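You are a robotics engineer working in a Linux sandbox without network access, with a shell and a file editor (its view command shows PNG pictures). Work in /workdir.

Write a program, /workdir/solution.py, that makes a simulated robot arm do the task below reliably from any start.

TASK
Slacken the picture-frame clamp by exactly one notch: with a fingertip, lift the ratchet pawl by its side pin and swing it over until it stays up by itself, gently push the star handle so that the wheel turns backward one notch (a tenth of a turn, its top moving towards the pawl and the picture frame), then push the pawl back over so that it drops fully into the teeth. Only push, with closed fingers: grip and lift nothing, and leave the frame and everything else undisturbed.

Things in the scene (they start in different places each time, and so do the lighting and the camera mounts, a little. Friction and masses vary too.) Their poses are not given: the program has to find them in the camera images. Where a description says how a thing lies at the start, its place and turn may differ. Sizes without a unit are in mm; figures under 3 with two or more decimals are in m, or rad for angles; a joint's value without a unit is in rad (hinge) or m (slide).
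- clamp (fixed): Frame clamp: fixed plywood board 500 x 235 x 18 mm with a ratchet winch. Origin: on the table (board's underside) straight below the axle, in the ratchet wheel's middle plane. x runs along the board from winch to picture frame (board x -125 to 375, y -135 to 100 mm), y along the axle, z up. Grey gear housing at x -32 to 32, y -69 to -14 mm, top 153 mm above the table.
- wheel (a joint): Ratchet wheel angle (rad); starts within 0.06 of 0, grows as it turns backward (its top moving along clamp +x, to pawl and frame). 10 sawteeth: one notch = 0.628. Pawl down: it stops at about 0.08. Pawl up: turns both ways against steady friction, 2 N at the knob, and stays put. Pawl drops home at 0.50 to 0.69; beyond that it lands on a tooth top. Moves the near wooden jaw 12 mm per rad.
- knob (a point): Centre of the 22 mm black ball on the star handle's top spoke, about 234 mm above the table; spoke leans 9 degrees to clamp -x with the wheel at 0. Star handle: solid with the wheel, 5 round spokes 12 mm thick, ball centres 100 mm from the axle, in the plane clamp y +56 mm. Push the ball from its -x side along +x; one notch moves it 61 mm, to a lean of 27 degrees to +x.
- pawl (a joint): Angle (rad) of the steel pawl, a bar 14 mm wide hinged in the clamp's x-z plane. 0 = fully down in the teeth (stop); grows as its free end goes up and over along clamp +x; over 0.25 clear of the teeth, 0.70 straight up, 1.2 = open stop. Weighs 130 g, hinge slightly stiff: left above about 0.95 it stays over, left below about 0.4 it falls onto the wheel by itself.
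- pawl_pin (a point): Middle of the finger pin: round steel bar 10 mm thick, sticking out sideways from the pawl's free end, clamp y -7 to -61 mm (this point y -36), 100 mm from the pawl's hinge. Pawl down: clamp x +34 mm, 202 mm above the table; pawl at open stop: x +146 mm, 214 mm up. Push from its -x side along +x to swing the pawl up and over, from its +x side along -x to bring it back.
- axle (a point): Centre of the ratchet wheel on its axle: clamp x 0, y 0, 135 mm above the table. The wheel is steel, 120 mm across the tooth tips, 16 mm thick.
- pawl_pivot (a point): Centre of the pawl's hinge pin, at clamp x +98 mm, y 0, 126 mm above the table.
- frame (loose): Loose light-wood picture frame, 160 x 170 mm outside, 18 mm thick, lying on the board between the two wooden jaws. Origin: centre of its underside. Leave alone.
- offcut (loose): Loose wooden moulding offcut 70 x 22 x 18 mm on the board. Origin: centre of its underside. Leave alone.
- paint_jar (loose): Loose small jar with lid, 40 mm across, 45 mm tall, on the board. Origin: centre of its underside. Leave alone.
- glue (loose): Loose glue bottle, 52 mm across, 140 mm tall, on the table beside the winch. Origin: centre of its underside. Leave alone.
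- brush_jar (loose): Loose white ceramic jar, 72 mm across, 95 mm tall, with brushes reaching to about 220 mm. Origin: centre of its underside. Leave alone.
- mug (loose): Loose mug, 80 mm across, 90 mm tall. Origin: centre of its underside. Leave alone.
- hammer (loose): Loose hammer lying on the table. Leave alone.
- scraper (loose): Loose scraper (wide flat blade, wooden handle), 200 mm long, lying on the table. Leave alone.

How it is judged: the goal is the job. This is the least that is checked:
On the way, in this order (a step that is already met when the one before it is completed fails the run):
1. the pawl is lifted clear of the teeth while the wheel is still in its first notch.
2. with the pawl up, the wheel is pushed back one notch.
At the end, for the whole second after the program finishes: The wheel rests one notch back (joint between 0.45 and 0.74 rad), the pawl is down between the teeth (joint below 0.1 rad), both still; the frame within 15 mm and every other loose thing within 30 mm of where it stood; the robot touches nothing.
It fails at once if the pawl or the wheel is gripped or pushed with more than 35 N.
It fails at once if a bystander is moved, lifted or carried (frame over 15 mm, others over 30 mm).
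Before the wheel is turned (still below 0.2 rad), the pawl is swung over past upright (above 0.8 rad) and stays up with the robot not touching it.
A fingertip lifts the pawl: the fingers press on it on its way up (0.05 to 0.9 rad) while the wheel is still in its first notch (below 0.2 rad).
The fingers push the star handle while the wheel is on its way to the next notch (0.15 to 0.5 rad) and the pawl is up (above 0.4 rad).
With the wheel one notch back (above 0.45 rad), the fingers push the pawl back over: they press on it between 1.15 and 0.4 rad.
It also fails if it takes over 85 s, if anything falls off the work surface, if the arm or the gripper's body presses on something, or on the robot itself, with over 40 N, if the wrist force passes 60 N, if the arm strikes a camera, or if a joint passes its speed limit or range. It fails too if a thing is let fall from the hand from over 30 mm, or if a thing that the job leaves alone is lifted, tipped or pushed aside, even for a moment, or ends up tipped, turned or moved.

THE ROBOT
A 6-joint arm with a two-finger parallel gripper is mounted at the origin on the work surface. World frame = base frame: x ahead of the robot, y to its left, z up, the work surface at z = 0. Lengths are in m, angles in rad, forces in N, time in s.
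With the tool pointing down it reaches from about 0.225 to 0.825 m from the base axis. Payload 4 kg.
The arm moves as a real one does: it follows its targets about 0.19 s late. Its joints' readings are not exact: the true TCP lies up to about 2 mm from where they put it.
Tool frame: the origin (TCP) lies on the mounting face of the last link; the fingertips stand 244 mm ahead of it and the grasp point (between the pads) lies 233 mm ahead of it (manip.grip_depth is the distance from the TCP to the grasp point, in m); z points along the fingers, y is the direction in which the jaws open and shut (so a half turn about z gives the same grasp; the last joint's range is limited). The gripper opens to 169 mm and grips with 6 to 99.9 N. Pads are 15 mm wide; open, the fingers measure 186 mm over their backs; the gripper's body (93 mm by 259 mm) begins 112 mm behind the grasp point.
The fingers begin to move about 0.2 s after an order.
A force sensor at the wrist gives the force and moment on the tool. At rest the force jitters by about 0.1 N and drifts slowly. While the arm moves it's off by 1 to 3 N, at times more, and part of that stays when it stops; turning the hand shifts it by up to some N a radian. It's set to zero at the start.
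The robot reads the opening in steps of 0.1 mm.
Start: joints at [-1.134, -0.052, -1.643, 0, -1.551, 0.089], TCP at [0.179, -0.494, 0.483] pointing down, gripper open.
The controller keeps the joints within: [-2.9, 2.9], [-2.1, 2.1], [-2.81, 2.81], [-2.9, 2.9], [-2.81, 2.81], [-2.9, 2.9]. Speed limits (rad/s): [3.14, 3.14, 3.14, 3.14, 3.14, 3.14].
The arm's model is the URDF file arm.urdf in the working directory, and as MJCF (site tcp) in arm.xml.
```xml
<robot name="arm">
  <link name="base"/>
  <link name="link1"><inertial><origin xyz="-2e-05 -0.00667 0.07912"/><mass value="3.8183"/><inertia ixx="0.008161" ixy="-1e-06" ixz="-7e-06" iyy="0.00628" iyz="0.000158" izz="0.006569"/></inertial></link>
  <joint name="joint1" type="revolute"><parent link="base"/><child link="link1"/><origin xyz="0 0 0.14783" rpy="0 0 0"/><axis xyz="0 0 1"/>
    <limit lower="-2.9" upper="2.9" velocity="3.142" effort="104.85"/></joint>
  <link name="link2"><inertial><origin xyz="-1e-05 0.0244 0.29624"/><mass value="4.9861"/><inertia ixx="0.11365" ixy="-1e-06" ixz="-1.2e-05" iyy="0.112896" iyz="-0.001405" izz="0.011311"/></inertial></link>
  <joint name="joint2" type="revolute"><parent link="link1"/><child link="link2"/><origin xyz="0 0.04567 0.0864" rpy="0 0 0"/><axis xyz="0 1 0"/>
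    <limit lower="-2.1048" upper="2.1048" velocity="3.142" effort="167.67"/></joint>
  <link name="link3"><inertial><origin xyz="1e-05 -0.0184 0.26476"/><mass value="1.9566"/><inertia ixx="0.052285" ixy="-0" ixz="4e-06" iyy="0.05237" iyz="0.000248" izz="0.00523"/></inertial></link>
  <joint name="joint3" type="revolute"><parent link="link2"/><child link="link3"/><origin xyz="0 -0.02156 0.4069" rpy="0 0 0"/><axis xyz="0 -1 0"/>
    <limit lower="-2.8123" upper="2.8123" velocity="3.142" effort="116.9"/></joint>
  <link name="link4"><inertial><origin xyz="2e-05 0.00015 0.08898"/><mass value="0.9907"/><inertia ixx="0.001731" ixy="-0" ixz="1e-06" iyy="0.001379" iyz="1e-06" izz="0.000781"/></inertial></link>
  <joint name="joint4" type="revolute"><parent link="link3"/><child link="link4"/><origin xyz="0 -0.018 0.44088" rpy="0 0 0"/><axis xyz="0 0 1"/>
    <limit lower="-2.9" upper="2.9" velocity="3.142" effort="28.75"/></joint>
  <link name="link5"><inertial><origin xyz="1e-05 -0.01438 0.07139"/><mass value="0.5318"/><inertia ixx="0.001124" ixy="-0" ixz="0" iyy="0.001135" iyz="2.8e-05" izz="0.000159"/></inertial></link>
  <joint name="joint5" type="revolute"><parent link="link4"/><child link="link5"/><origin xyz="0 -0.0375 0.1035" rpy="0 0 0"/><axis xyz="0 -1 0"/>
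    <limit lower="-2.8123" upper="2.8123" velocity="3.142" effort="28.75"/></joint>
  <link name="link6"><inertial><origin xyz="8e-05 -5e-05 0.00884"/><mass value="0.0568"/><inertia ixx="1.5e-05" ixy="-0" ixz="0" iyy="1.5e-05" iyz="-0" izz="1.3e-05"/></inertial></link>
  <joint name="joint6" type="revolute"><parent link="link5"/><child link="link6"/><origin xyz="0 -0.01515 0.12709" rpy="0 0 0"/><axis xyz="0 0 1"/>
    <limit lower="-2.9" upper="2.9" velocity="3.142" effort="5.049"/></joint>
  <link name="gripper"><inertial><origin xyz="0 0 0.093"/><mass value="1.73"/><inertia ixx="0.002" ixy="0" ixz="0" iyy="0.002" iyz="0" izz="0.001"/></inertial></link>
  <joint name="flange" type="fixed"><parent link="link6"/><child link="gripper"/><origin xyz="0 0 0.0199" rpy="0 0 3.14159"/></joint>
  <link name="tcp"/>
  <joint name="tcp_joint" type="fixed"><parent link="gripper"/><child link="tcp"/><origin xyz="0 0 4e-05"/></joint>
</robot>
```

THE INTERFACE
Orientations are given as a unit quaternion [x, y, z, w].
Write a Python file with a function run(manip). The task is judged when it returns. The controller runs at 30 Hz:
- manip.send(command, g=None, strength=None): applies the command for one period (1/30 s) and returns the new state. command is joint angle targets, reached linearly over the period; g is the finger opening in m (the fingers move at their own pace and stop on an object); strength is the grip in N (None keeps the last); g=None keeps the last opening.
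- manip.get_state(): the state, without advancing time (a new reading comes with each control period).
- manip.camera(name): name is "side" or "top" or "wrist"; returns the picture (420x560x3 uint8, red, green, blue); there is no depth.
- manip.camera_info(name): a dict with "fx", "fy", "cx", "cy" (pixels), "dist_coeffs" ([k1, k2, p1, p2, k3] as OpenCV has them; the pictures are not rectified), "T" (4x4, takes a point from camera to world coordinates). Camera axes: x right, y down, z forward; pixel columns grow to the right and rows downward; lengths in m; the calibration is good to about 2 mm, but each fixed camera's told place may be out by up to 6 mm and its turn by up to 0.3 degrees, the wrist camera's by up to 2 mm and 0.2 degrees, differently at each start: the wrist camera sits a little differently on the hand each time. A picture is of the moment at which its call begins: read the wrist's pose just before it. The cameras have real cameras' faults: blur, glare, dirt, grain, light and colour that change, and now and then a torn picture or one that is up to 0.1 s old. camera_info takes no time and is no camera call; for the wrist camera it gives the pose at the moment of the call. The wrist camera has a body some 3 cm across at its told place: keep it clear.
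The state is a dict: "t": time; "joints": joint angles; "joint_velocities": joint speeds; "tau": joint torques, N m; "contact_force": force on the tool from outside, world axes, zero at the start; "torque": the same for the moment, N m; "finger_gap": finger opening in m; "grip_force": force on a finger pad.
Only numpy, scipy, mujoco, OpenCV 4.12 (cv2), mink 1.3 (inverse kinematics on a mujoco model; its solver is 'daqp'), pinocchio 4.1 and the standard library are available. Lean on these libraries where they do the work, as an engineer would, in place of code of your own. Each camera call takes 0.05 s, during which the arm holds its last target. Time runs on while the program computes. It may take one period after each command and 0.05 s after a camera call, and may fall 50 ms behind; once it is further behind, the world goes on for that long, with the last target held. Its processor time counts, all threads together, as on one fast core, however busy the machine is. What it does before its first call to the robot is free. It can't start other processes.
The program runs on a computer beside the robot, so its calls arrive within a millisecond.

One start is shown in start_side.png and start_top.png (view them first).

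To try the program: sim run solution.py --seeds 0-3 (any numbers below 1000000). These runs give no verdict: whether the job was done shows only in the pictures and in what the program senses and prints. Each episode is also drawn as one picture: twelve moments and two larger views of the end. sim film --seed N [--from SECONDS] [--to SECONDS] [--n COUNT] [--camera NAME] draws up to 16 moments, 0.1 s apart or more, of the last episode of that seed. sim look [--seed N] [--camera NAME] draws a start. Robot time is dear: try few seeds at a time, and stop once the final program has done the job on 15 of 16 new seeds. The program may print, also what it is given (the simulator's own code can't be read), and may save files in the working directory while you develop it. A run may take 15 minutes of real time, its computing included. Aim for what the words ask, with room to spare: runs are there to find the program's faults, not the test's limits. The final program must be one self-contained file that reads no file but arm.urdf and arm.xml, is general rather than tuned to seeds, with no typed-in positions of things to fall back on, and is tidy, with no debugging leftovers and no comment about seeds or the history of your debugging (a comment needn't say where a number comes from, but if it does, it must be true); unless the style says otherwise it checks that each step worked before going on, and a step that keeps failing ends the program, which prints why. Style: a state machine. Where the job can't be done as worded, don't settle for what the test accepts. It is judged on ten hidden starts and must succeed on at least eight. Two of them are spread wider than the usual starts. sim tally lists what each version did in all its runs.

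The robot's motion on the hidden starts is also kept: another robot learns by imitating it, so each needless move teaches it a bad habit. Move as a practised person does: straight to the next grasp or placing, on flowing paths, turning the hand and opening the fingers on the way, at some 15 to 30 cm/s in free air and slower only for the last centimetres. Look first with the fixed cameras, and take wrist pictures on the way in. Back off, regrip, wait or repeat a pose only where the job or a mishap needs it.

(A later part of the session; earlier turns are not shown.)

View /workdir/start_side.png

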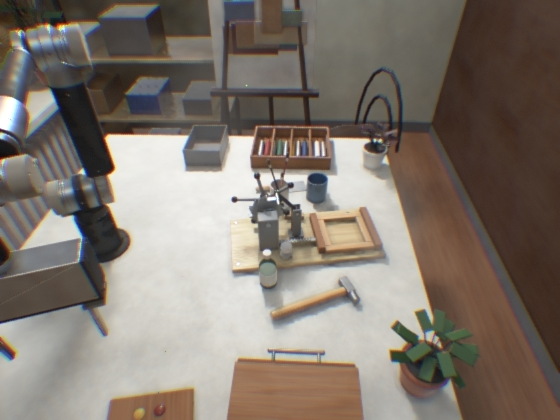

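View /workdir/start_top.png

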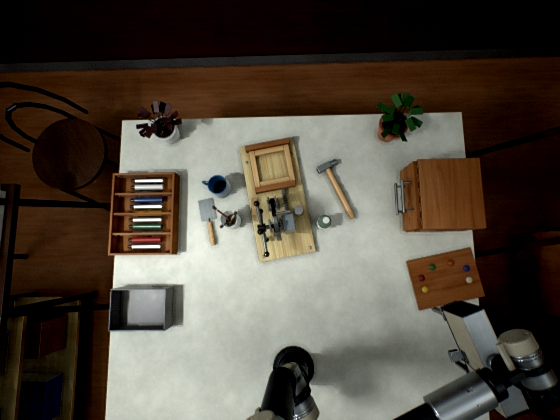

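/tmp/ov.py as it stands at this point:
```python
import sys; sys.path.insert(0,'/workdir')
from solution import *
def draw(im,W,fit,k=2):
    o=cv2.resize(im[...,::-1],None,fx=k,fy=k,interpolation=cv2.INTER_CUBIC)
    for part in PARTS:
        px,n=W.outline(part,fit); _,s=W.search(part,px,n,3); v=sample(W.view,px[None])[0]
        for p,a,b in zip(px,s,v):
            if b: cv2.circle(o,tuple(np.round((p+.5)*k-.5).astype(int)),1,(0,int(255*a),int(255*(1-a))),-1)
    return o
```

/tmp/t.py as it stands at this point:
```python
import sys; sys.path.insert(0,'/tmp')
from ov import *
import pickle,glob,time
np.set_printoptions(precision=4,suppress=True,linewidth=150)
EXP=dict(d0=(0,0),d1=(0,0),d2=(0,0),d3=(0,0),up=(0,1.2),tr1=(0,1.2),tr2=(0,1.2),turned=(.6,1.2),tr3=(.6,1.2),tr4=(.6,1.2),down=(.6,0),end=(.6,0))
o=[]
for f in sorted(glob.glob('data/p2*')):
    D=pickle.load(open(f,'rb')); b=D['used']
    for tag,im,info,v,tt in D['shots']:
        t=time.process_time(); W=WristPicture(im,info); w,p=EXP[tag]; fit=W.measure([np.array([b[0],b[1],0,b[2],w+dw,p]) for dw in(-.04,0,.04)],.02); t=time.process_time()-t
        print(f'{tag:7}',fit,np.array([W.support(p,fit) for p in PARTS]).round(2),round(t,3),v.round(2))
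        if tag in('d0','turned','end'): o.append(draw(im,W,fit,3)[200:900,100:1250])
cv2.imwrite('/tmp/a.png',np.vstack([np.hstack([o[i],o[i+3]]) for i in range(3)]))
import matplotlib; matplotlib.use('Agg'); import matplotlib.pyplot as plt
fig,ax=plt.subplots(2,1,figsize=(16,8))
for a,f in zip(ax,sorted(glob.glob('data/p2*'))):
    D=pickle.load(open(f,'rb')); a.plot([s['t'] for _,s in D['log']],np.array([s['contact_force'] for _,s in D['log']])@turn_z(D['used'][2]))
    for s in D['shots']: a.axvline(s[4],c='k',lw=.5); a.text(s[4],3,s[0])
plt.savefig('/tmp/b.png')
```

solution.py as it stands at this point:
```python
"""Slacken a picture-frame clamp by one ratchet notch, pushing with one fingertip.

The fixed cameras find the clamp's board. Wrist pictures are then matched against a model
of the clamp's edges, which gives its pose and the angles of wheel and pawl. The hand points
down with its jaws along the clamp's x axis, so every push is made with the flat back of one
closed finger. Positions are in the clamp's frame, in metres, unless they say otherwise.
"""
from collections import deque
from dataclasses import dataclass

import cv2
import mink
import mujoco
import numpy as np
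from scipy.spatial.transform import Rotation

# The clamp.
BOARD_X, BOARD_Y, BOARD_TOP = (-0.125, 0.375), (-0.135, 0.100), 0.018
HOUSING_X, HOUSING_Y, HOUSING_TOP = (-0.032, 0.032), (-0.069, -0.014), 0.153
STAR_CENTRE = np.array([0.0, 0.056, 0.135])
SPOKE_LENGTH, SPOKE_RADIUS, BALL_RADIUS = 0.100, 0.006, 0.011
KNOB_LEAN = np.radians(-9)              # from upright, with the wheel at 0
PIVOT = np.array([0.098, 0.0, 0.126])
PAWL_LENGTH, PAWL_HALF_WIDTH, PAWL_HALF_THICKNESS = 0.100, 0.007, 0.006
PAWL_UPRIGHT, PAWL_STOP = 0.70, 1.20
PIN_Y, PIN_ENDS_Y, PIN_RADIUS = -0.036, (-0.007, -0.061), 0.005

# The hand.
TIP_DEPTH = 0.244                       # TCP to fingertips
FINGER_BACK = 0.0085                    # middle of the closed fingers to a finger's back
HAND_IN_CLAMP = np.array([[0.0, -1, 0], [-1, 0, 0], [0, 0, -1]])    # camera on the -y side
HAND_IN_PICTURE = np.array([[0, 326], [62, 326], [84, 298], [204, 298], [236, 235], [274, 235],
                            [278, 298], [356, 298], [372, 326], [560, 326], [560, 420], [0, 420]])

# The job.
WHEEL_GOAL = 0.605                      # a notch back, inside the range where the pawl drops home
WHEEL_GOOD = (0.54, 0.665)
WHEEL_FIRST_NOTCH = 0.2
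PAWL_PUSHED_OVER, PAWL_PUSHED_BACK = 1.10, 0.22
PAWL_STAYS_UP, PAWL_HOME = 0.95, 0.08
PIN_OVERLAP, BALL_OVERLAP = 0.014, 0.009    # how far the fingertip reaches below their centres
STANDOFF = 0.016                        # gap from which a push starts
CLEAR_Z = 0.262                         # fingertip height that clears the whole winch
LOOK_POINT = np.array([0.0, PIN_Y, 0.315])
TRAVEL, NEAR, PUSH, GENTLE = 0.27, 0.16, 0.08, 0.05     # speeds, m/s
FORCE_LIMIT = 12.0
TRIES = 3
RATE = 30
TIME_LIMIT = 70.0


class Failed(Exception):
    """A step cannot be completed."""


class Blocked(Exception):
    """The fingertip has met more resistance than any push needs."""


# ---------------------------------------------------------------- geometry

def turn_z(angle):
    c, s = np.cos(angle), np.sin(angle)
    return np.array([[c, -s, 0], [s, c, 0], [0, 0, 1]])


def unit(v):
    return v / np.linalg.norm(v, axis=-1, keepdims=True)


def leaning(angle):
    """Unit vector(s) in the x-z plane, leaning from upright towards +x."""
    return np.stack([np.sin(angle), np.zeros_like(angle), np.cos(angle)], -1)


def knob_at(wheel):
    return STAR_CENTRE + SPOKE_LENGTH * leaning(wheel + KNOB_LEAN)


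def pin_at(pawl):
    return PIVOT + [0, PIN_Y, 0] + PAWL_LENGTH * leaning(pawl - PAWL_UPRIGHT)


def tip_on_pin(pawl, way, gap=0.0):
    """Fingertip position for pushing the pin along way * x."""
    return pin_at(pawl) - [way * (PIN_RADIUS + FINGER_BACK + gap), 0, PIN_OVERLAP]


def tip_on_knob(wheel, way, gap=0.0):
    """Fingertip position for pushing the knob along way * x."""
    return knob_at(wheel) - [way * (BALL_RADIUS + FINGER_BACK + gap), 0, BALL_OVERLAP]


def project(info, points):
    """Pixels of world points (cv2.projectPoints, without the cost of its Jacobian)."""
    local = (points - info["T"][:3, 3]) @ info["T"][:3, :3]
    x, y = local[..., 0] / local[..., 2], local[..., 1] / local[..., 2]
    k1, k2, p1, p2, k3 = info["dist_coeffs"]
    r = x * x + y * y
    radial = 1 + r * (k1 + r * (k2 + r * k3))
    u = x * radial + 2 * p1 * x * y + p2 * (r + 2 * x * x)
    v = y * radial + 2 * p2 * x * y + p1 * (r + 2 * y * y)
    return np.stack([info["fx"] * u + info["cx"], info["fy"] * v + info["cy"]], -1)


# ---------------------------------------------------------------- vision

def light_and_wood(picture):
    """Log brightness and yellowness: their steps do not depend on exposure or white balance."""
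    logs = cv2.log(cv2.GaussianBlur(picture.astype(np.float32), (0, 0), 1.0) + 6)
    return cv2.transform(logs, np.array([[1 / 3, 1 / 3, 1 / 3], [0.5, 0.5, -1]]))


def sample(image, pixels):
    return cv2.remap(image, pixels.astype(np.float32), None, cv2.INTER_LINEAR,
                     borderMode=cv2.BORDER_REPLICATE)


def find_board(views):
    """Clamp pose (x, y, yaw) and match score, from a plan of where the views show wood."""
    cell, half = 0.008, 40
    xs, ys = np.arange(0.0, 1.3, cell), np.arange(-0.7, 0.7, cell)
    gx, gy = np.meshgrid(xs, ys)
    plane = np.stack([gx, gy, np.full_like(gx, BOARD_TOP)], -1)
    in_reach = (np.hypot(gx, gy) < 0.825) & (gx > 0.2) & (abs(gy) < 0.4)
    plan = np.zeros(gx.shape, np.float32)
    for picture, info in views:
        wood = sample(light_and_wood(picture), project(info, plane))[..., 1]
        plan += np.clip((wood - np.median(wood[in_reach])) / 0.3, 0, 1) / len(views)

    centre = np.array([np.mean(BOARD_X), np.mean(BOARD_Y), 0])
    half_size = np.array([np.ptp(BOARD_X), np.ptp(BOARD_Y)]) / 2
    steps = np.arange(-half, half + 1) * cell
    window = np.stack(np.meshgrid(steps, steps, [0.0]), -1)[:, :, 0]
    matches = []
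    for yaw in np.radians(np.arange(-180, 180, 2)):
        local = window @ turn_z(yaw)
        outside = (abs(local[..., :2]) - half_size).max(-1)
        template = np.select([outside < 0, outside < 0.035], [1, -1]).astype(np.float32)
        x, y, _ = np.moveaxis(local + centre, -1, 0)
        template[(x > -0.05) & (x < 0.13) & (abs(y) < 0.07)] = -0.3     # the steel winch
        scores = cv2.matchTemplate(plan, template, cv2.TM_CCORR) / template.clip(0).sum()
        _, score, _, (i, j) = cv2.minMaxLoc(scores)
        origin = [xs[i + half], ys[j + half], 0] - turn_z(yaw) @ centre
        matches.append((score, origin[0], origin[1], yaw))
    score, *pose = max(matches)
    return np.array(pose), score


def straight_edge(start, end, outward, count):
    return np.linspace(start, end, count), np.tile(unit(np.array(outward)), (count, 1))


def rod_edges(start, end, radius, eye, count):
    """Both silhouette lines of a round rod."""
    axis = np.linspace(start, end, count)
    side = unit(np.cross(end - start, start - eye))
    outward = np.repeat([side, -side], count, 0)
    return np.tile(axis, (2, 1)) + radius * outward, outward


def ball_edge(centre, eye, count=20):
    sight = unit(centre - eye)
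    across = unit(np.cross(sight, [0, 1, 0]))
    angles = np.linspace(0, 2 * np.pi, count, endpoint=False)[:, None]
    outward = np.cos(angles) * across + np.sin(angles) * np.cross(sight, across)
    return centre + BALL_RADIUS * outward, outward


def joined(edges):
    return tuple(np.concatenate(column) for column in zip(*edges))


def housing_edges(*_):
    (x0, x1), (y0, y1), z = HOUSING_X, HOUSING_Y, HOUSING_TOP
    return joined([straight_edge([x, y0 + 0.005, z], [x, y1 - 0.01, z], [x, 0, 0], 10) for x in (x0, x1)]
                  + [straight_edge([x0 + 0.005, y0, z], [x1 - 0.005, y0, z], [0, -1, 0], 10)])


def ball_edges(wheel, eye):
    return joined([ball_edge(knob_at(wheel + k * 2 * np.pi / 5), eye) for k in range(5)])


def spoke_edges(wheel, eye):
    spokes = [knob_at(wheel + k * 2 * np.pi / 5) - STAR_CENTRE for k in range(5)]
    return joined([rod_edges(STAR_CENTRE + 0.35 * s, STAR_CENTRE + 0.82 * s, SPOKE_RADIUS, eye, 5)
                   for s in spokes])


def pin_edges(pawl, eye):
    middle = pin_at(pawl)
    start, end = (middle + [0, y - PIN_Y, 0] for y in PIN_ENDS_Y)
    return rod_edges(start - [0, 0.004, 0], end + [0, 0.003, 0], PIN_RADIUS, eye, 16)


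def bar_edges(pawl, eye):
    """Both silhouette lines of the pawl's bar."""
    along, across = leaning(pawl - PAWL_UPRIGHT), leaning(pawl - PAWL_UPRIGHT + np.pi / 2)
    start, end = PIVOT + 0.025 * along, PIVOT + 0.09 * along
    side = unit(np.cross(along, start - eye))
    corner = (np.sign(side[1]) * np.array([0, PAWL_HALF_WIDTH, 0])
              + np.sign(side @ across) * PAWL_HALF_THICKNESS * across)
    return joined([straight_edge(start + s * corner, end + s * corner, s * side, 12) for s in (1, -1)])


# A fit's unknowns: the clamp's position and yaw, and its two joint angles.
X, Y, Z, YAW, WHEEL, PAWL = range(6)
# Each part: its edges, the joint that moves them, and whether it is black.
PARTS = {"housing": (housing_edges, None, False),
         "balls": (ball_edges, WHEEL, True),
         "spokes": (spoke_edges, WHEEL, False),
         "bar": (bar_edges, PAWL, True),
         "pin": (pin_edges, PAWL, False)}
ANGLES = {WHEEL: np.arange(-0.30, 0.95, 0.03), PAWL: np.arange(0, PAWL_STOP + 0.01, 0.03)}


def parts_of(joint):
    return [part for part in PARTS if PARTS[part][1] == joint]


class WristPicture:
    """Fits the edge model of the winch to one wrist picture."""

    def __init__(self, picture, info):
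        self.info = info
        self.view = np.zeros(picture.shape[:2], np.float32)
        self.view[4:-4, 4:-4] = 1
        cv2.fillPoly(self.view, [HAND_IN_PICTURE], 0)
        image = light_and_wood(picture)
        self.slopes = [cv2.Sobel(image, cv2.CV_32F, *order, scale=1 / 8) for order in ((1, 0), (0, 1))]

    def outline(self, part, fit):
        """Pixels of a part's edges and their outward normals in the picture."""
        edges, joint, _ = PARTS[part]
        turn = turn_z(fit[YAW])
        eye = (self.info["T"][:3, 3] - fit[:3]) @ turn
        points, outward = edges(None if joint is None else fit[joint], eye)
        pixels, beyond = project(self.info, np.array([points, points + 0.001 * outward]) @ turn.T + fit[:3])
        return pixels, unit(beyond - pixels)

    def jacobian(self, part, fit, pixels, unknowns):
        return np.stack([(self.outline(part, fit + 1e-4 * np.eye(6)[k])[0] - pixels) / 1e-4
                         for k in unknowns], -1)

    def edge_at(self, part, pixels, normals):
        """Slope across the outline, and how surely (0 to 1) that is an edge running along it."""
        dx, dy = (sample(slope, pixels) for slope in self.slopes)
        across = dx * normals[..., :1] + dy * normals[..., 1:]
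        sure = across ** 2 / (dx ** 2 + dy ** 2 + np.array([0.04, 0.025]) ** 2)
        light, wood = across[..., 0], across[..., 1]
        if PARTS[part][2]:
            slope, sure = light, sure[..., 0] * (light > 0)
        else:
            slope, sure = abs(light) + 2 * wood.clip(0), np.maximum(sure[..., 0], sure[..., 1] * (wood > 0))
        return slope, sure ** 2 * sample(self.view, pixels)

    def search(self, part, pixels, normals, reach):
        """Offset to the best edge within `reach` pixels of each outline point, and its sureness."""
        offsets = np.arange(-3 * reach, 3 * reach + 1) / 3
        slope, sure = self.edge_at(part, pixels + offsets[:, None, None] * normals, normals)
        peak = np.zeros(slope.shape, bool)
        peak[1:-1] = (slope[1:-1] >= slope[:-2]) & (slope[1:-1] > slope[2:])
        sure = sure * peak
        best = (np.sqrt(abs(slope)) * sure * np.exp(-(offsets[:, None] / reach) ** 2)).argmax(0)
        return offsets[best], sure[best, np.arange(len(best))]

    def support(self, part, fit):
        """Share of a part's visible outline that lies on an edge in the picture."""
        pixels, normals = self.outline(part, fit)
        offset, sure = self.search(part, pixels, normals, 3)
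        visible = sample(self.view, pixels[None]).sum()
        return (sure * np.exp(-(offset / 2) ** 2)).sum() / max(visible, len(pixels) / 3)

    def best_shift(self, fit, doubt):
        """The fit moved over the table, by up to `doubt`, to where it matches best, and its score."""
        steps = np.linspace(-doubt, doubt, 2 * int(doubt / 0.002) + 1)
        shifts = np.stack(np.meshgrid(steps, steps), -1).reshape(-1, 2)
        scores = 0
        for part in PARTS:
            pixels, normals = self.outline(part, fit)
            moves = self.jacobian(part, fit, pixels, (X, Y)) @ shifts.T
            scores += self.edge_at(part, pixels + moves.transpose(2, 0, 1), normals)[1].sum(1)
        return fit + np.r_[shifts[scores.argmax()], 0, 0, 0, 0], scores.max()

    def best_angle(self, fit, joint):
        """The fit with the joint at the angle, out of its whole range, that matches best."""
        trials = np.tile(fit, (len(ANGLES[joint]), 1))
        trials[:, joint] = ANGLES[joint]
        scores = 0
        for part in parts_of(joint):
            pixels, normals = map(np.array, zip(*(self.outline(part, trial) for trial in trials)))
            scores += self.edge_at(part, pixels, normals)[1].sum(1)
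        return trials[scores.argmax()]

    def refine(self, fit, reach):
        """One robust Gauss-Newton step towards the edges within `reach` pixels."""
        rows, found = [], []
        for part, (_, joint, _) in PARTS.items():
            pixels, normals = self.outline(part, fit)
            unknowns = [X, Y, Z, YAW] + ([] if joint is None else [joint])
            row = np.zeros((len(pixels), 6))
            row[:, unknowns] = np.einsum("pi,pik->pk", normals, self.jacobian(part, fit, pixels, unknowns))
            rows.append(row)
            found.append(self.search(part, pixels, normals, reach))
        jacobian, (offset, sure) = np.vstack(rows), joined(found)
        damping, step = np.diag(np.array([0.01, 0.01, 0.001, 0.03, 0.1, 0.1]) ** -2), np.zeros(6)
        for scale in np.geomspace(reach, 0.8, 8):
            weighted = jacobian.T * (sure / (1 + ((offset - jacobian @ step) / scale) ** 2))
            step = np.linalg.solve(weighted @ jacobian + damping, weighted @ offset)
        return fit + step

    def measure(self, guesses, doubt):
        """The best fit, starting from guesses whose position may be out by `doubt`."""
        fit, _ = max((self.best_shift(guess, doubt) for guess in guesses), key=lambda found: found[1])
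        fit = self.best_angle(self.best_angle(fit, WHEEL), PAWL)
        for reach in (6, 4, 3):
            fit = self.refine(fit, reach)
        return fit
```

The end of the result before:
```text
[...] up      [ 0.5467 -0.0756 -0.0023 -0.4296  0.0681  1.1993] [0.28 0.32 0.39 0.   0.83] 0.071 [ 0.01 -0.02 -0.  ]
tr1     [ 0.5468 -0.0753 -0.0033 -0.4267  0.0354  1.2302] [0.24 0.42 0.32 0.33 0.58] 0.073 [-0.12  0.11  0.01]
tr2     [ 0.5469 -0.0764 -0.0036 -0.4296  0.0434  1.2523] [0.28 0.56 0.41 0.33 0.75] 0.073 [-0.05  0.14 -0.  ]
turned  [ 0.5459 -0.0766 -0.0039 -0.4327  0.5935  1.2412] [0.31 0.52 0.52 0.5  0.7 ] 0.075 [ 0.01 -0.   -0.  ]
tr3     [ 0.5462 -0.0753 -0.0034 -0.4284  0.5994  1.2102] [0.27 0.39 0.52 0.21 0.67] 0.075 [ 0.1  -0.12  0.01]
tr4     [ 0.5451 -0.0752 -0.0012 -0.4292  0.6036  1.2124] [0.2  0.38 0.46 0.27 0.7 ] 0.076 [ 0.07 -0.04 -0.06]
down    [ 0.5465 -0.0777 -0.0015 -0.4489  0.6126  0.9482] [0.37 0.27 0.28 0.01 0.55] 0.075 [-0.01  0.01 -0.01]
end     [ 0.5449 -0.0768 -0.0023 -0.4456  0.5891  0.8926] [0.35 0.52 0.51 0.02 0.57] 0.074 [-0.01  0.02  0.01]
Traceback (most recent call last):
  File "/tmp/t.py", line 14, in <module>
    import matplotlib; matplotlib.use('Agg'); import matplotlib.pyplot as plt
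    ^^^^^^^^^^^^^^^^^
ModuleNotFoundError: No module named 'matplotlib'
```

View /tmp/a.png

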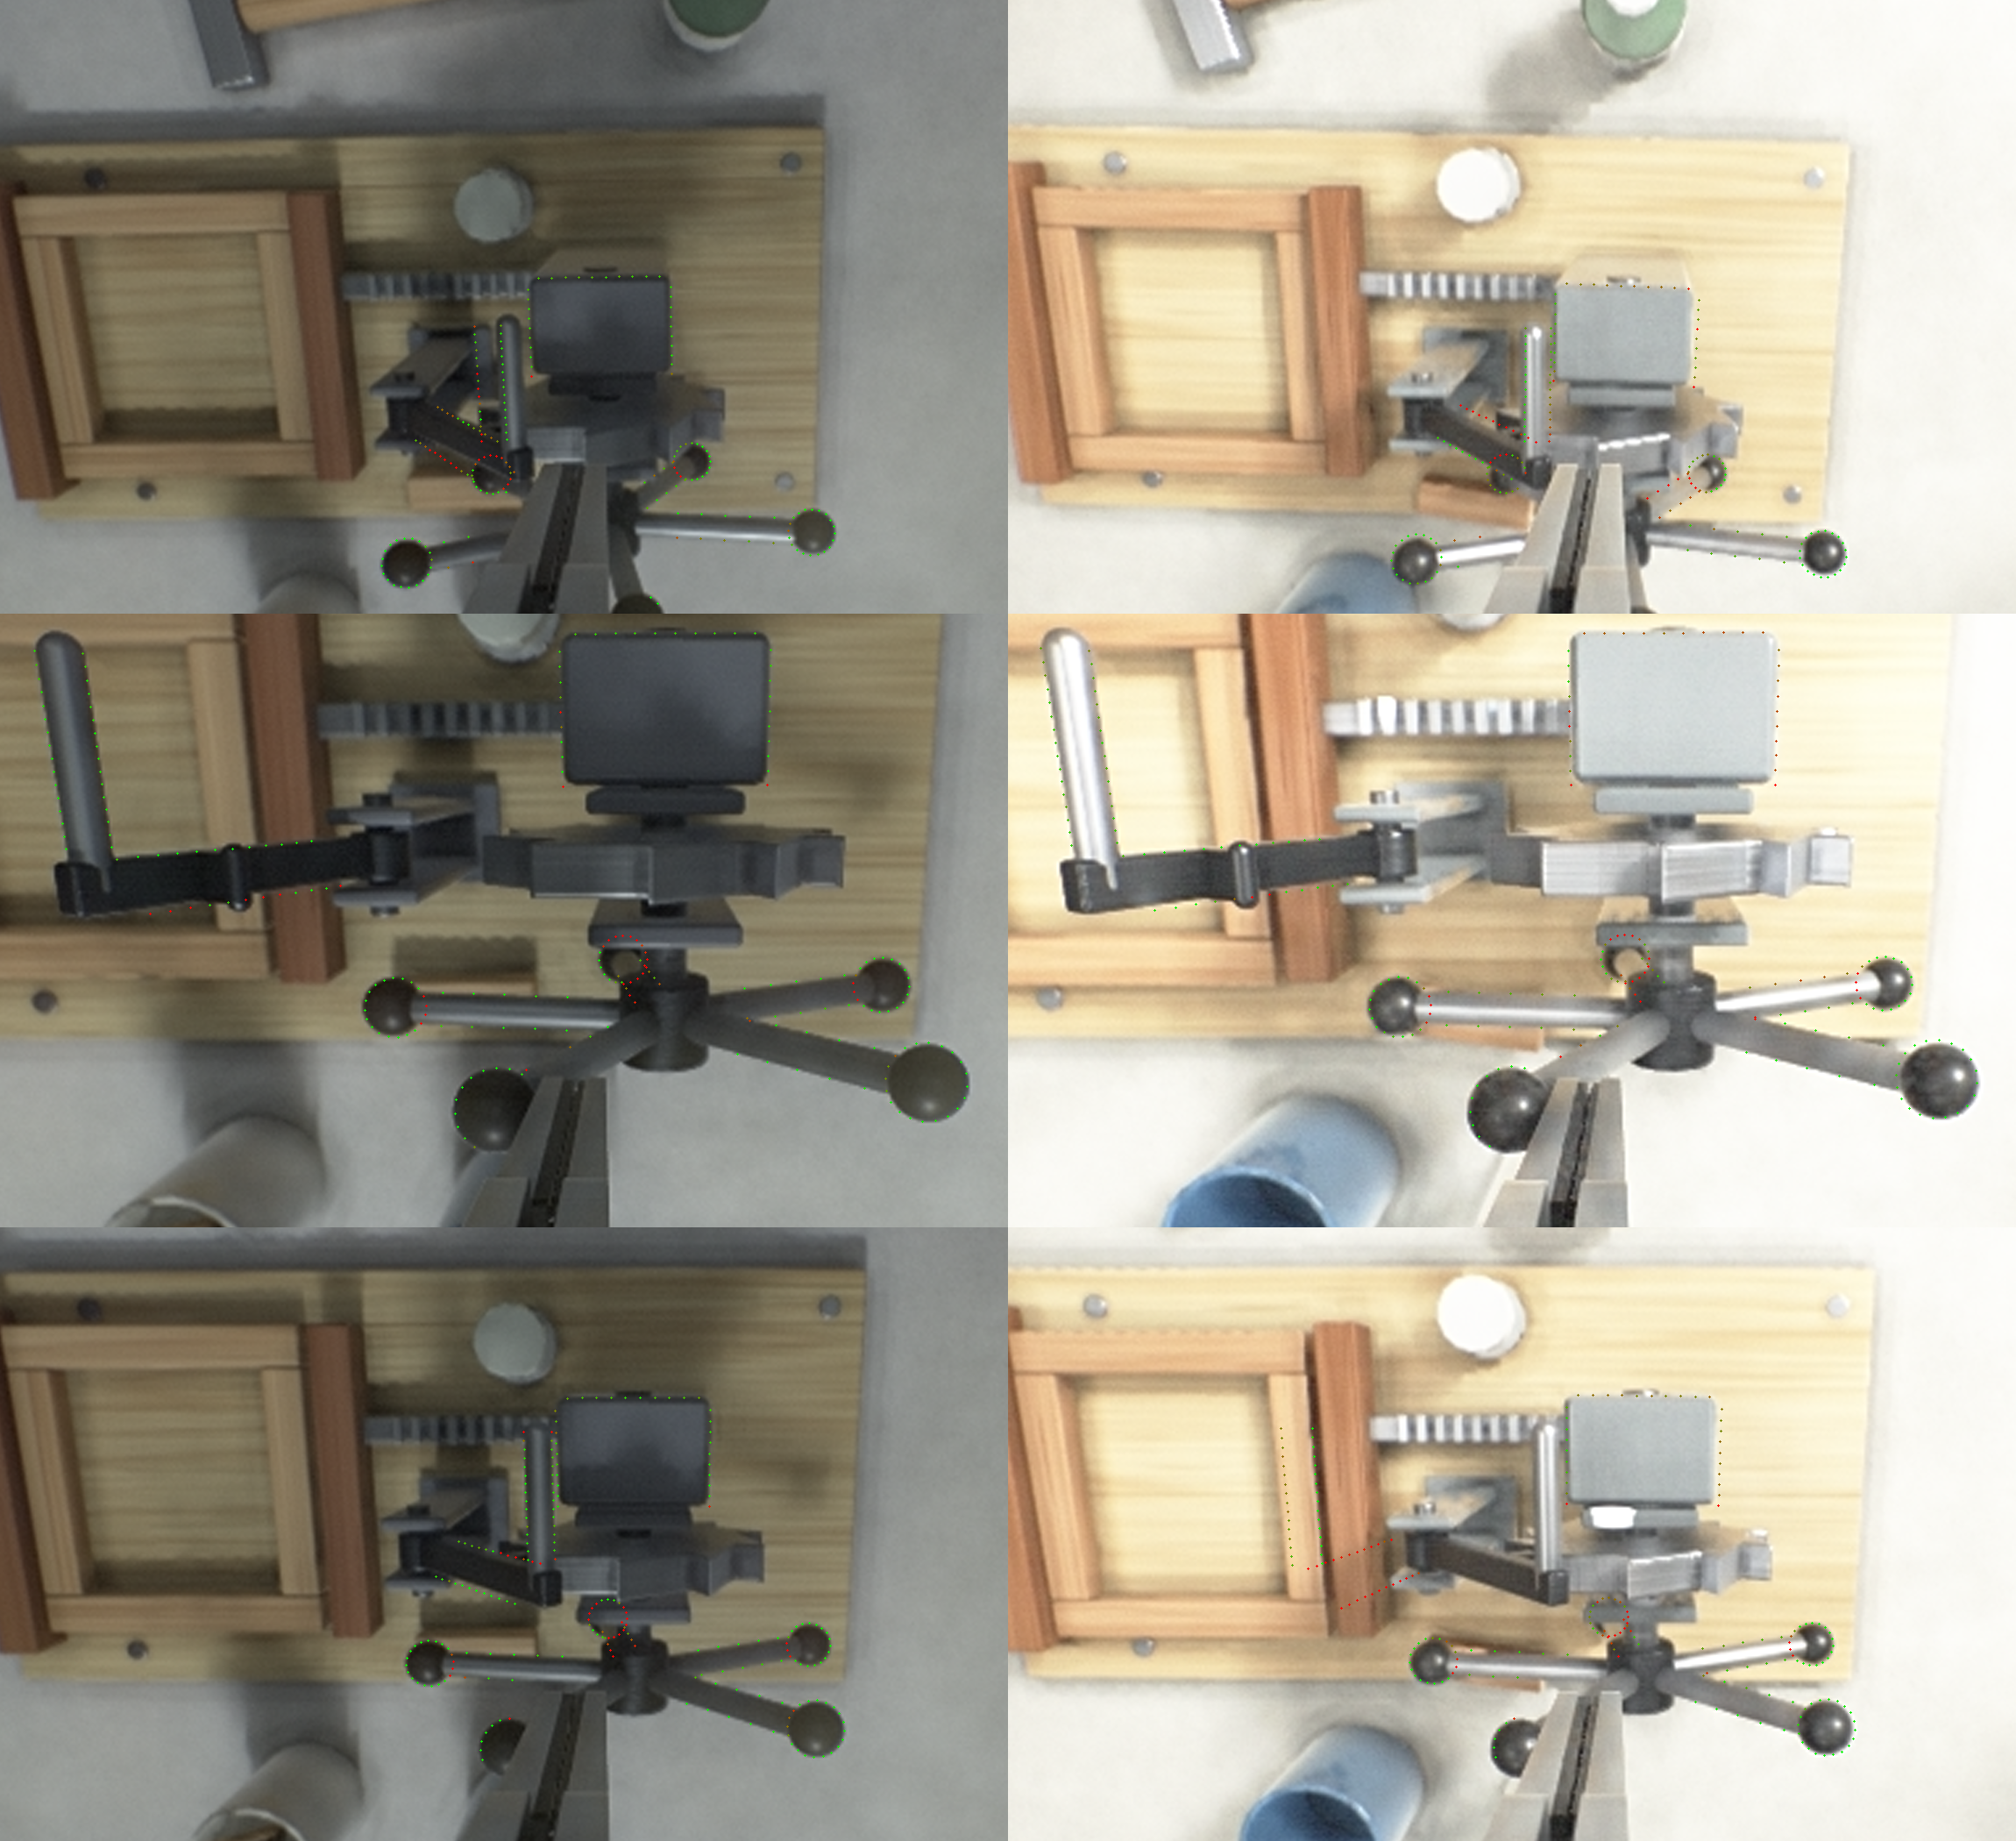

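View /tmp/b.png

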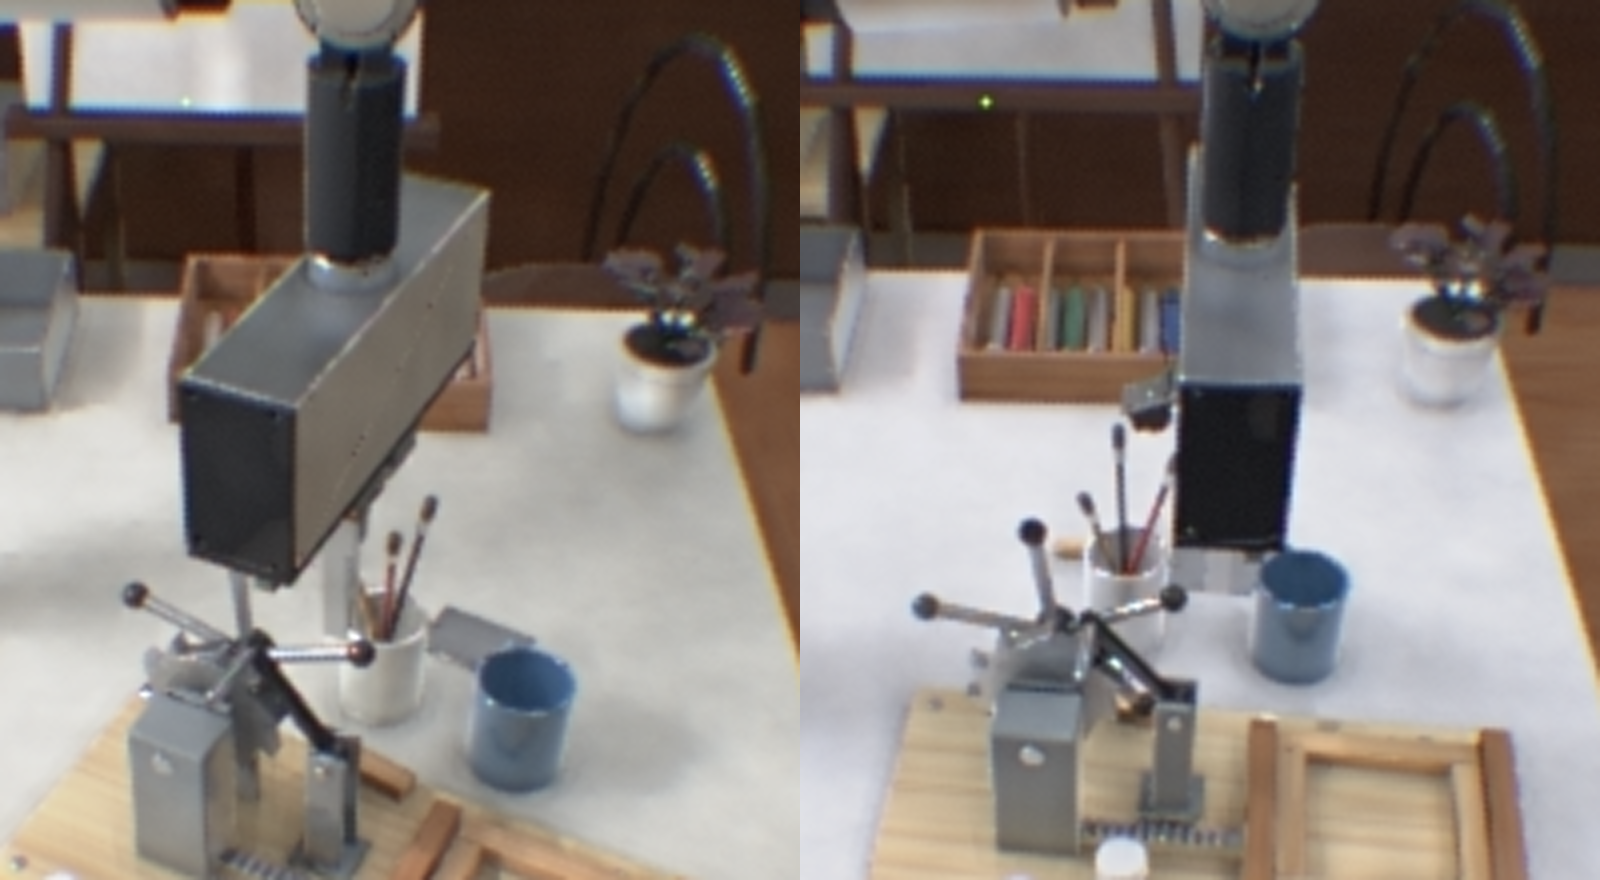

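```bash
cd /workdir; cat > /tmp/r.py <<'E'
import sys; sys.path.insert(0,'/tmp')
from ov import *
import pickle,glob
# rectify onto the pawl's -y face, in pawl coordinates
o=[]
for f,pose in zip(sorted(glob.glob('data/p2*')),([.513,.1095,-.002,.268],[.546,-.0765,-.002,-.433])):
    D=pickle.load(open(f,'rb')); row=[]
    for tag,im,info,v,tt in D['shots']:
        if tag not in('d0','tr1','tr4','end'): continue
        a=(1.2 if tag[0]=='t' else 0)-.7
        u,w=np.meshgrid(np.arange(-.02,.13,.00025),np.arange(-.04,.04,.00025))
        P=PIVOT+u[...,None]*leaning(a)+w[...,None]*leaning(a+np.pi/2)+[0,-.007,0]
        r=sample(im,project(info,P@turn_z(pose[3]).T+pose[:3]))[...,::-1].astype(np.float32); r=(255*(r/r.max())**.6).astype(np.uint8).copy()
        for k in range(0,600,40): cv2.line(r,(k,157),(k,163),(0,0,255))
        for k in range(0,320,20): cv2.line(r,(477,k),(483,k),(0,0,255)); cv2.line(r,(277,k),(283,k),(0,0,255))
        row.append(r)
    o.append(np.vstack(row))
cv2.imwrite('/tmp/a.png',np.hstack(o))
for f in sorted(glob.glob('data/p2*')):
    D=pickle.load(open(f,'rb')); F=np.array([s['contact_force'] for _,s in D['log']])@turn_z(D['used'][2]); t=np.array([s['t'] for _,s in D['log']])
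    img=np.full((400,1700,3),255,np.uint8)
    for k,c in enumerate([(0,0,255),(0,160,0),(255,0,0)]): cv2.polylines(img,[np.c_[t*100,200-20*F[:,k]].astype(np.int32)],False,c)
    for y in range(0,400,100): cv2.line(img,(0,y),(1700,y),(200,200,200))
    for s in D['shots']: cv2.putText(img,'|'+s[0],(int(s[4]*100),20),0,.4,(0,0,0))
    o.append(img)
cv2.imwrite('/tmp/b.png',np.vstack(o[2:]))
E
python3 /tmp/r.py
```

View /tmp/a.png

View /tmp/b.png

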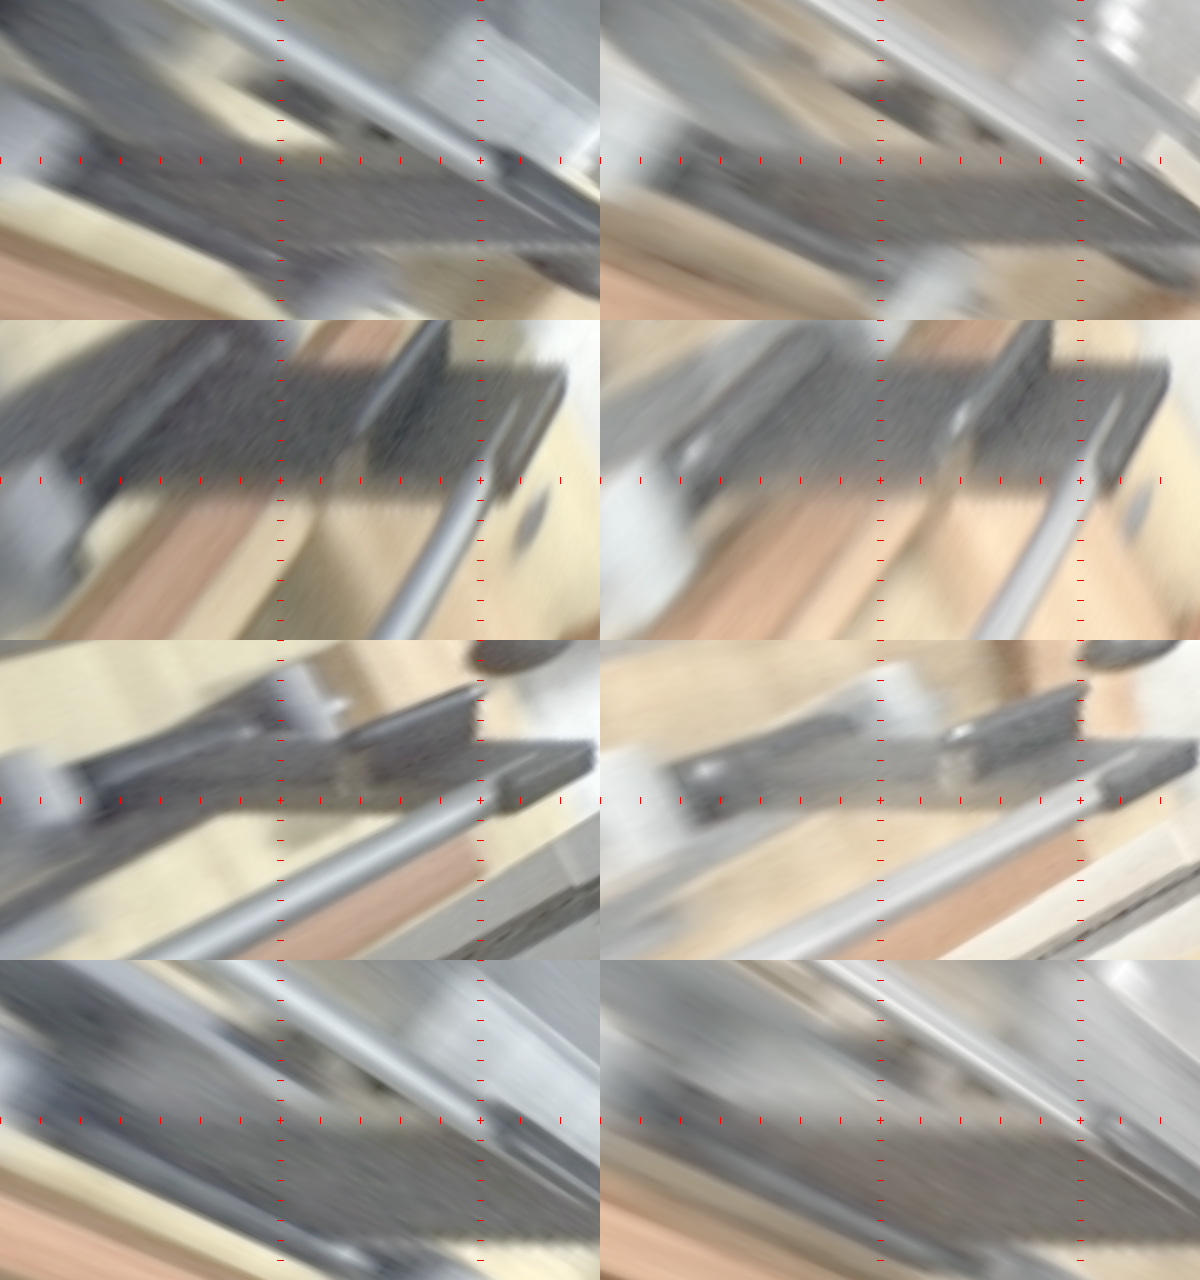

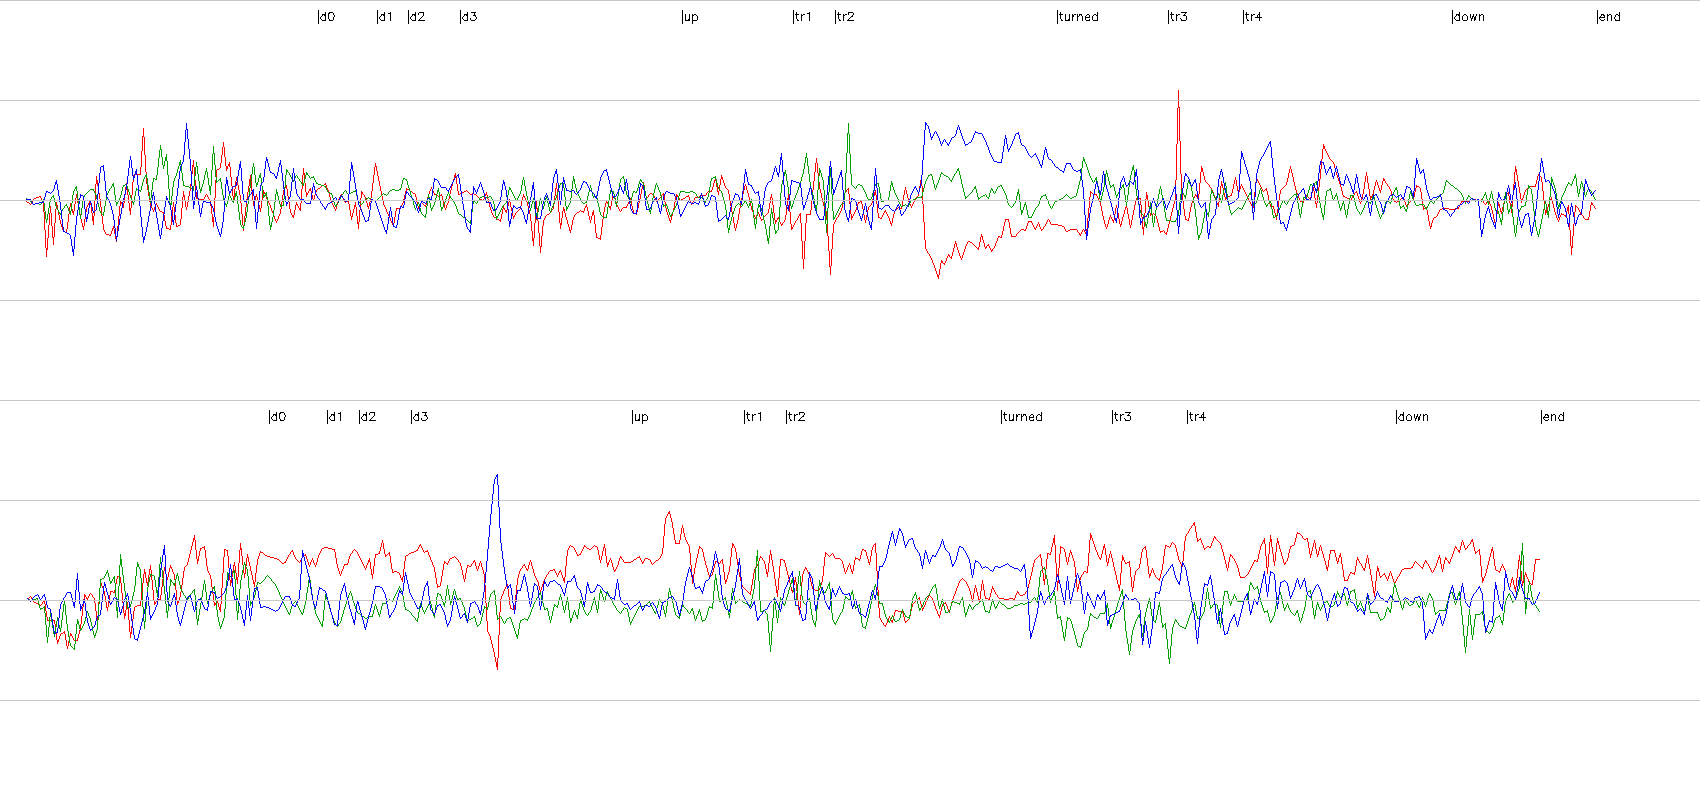

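```bash
cd /workdir; python3 - <<'E'
s=open('solution.py').read()
s=s.replace("from dataclasses import dataclass\n","")
s=s.replace("0.100, 0.007, 0.006","0.100, 0.007, 0.0035")
a=s.index('# The job.'); b=s.index('class Failed')
s=s[:a]+'''UPRIGHT_REACH = 0.79                    # farther out than this the hand leans, to spare the elbow
RATE = 30

# The job.
WHEEL_GOAL = 0.605                      # a notch back, inside the range where the pawl drops home
WHEEL_GOOD, WHEEL_NOTCH = (0.55, 0.66), (0.50, 0.70)    # before and after the pawl has dropped
PAWL_STAYS_UP, PAWL_HOME = 0.95, 0.08
PAWL_LIFTED_TO, PAWL_RETURNED_TO = (1.10, 1.15), (0.22, 0.04)   # first try, later tries
PIN_OVERLAP, BALL_OVERLAP = 0.012, 0.009    # fingertip below their centres at the end of a push
RUN_UP = 0.18                           # a push starts this far back along its arc, rad
CLEAR_Z = 0.27                          # fingertip height that clears the whole winch
VIEW_POINT = np.array([-0.02, 0.015, 0.30])     # from here the wrist camera sees all of it
TRAVEL, NEAR, DESCENT, PUSH, GENTLE = 0.27, 0.17, 0.12, 0.08, 0.05      # m/s
FORCE_LIMIT = 12.0
TRIES = 3
TIME_LIMIT = 70.0


'''+s[b:]
s=s.replace("[0, 420]])\n\nUPRIGHT","[0, 420]])\nUPRIGHT")
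a=s.index('def tip_on_pin'); b=s.index('def project')
s=s[:a]+'''def push_arc(centre_at, radius, overlap, start, end):
    """Fingertip path that swings a round part from one joint angle to another.

    The finger rises as the part turns, so that it rolls on it and friction cannot jam it."""
    way = np.sign(end - start)
    return np.array([centre_at(angle) - [way * (radius + FINGER_BACK), 0, overlap + radius * abs(end - angle)]
                     for angle in np.linspace(start, end, 24)])


'''+s[b:]
a=s.index('def light_and_wood'); b=s.index('def sample')
s=s[:a]+'''def light_and_wood(picture):
    """Brightness, and a yellowness whose steps depend neither on exposure nor on white balance."""
    colour = cv2.GaussianBlur(picture.astype(np.float32), (0, 0), 1.0) + 6
    return (cv2.transform(colour, np.array([[1 / 3, 1 / 3, 1 / 3]])),
            cv2.transform(cv2.log(colour), np.array([[0.5, 0.5, -1]])))


'''+s[b:]
s=s.replace("sample(light_and_wood(picture), project(info, plane))[..., 1]","sample(light_and_wood(picture)[1], project(info, plane))")
s=s.replace('''        image = light_and_wood(picture)
        self.slopes = [cv2.Sobel(image, cv2.CV_32F, *order, scale=1 / 8) for order in ((1, 0), (0, 1))]
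''','''        light, self.wood = light_and_wood(picture)
        level = cv2.blur(light, (11, 11))
        self.slopes = [cv2.merge([cv2.Sobel(light, -1, *order, scale=1 / 8) / level,
                                  cv2.Sobel(self.wood, -1, *order, scale=1 / 8)])
                       for order in ((1, 0), (0, 1))]
''')
s=s.replace("PIVOT + 0.025 * along, PIVOT + 0.09 * along","PIVOT + 0.035 * along, PIVOT + PAWL_LENGTH * along")
s=s.replace("y1 - 0.01, z]","y1 - 0.018, z]")
a=s.index('    def best_angle'); b=s.index('    def refine')
s=s[:a]+'''    def best_angle(self, fit, joint):
        """The fit with the joint at the angle, out of its whole range, that matches best."""
        trials = np.tile(fit, (len(ANGLES[joint]), 1))
        trials[:, joint] = ANGLES[joint]
        scores = 0
        for part in parts_of(joint):
            pixels, normals = map(np.array, zip(*(self.outline(part, trial) for trial in trials)))
            sure = np.max([self.edge_at(part, pixels + offset * normals, normals)[1]
                           for offset in (-1, 0, 1)], 0)
            if part == "pin":
                # Many lines run parallel to the pin: ask for both its edges, with grey between.
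                inside = sample(self.wood, np.mean(np.split(pixels, 2, 1), 0))
                grey = np.median(sample(self.wood, self.housing_top(fit)))
                sure = 2 * np.sqrt(np.prod(np.split(sure, 2, 1), 0)) / (1 + ((inside - grey).clip(0) / 0.2) ** 4)
            scores += sure.sum(1)
        return trials[scores.argmax()]

    def housing_top(self, fit):
        """Pixels inside the top of the grey housing."""
        pixels = self.outline("housing", fit)[0]
        return (pixels + pixels.mean(0))[None] / 2

'''+s[b:]
a=s.index('    def measure')
s=s[:a]+'''    def measure(self, guesses, doubt, joints):
        """The best fit, from guesses whose position may be out by `doubt` and whose `joints`
        may be anywhere."""
        fit, _ = max((self.best_shift(guess, doubt) for guess in guesses), key=lambda found: found[1])
        fit = self.refine(fit, 5)
        for joint in joints:
            fit = self.best_angle(fit, joint)
        return self.refine(self.refine(fit, 4), 3)
'''
open('solution.py','w').write(s)
E
cat > /tmp/t.py <<'E'
import sys; sys.path.insert(0,'/tmp')
from ov import *
import pickle,glob,time
np.set_printoptions(precision=4,suppress=True,linewidth=150)
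EXP=dict(d0=(0,0),d1=(0,0),d2=(0,0),d3=(0,0),up=(0,1.2),tr1=(0,1.2),tr2=(0,1.2),turned=(.6,1.2),tr3=(.6,1.2),tr4=(.6,1.2),down=(.6,0),end=(.6,0))
for f in sorted(glob.glob('data/p2*')):
    D=pickle.load(open(f,'rb')); b=D['used']
    for tag,im,info,v,tt in D['shots']:
        t=time.process_time(); W=WristPicture(im,info); w,p=EXP[tag]; fit=W.measure([np.array([b[0],b[1],0,b[2],w+dw,p]) for dw in(-.04,0,.04)],.02,(WHEEL,PAWL)); t=time.process_time()-t
        print(f'{tag:7}',fit,np.array([W.support(p,fit) for p in PARTS]).round(2),round(t,3),v.round(2))
E
python3 /tmp/t.py
```

```text
d0      [ 0.5131  0.1092 -0.0022  0.264   0.0082 -0.0212] [0.7  0.62 0.63 0.46 0.49] 0.101 [0.03 0.04 0.01]
d1      [ 0.5131  0.109  -0.002   0.263   0.0044 -0.0215] [0.73 0.6  0.63 0.42 0.53] 0.088 [-0.    0.   -0.11]
d2      [ 0.5134  0.1089 -0.0041  0.2677 -0.0004 -0.0017] [0.69 0.53 0.63 0.34 0.36] 0.086 [-0.  -0.  -0.1]
d3      [ 0.5138  0.1089 -0.0016  0.2613  0.0068  0.0002] [0.66 0.32 0.31 0.54 0.54] 0.087 [ 0.01  0.   -0.11]
up      [ 0.5137  0.1106 -0.002   0.2759  0.0231  1.1899] [0.56 0.39 0.54 0.   0.86] 0.089 [ 0.01  0.   -0.  ]
tr1     [ 0.5134  0.1095 -0.0033  0.2666  0.0113  1.2271] [0.67 0.53 0.61 0.59 0.68] 0.086 [-0.16  0.01  0.  ]
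tr2     [ 0.5134  0.1091 -0.0025  0.2648  0.0029  1.237 ] [0.56 0.65 0.56 0.45 0.81] 0.09 [-0.12  0.08 -0.  ]
turned  [ 0.5132  0.1087 -0.0023  0.2669  0.617   1.2186] [0.66 0.63 0.61 0.54 0.81] 0.09 [ 0.01  0.   -0.  ]
tr3     [ 0.5134  0.1091 -0.0014  0.2671  0.6218  1.2   ] [0.61 0.49 0.66 0.51 0.69] 0.088 [ 0.16 -0.03  0.01]
tr4     [ 0.5129  0.1098 -0.0025  0.2683  0.6344  1.2013] [0.51 0.48 0.63 0.54 0.77] 0.086 [ 0.07  0.01 -0.06]
down    [ 0.5144  0.109  -0.0018  0.2609  0.641  -0.0106] [0.64 0.35 0.42 0.02 0.62] 0.088 [-0.01 -0.   -0.01]
end     [ 0.5128  0.109  -0.0025  0.2647  0.6221  0.0054] [0.65 0.63 0.63 0.47 0.61] 0.088 [-0.02 -0.    0.01]
d0      [ 0.5455 -0.0763 -0.0015 -0.4418  0.0395 -0.0152] [0.4  0.57 0.37 0.43 0.51] 0.091 [0.03 0.03 0.01]
d1      [ 0.5465 -0.0771 -0.0016 -0.4342  0.0455 -0.0297] [0.36 0.56 0.38 0.47 0.49] 0.087 [-0.01  0.   -0.11]
d2      [ 0.5461 -0.0768 -0.0011 -0.4368  0.0382 -0.0221] [0.41 0.48 0.51 0.41 0.52] 0.091 [-0.    0.01 -0.1 ]
d3      [ 0.5466 -0.0776 -0.0009 -0.4534 -0.0191 -0.0028] [0.44 0.21 0.18 0.41 0.41] 0.089 [ 0.01 -0.   -0.11]
up      [ 0.5467 -0.0756 -0.0024 -0.4299  0.0675  1.1988] [0.31 0.33 0.4  0.   0.82] 0.09 [ 0.01 -0.02 -0.  ]
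tr1     [ 0.5465 -0.0762 -0.0036 -0.433   0.0477  1.2349] [0.32 0.45 0.33 0.52 0.6 ] 0.091 [-0.12  0.11  0.01]
tr2     [ 0.5466 -0.0767 -0.0031 -0.4341  0.0435  1.2489] [0.34 0.6  0.44 0.57 0.74] 0.091 [-0.05  0.14 -0.  ]
turned  [ 0.5457 -0.0766 -0.0033 -0.436   0.5934  1.2396] [0.32 0.57 0.53 0.63 0.66] 0.09 [ 0.01 -0.   -0.  ]
tr3     [ 0.5458 -0.0764 -0.0021 -0.4399  0.5996  1.2096] [0.33 0.45 0.51 0.37 0.67] 0.089 [ 0.1  -0.12  0.01]
tr4     [ 0.545  -0.0752 -0.0014 -0.4396  0.5966  1.2187] [0.24 0.42 0.48 0.49 0.69] 0.089 [ 0.07 -0.04 -0.06]
down    [ 0.5463 -0.0775 -0.0014 -0.4438  0.6096 -0.0043] [0.39 0.3  0.28 0.13 0.45] 0.089 [-0.01  0.01 -0.01]
end     [ 0.5457 -0.0768 -0.0027 -0.4391  0.5941 -0.0216] [0.34 0.58 0.51 0.49 0.53] 0.088 [-0.01  0.02  0.01]
```

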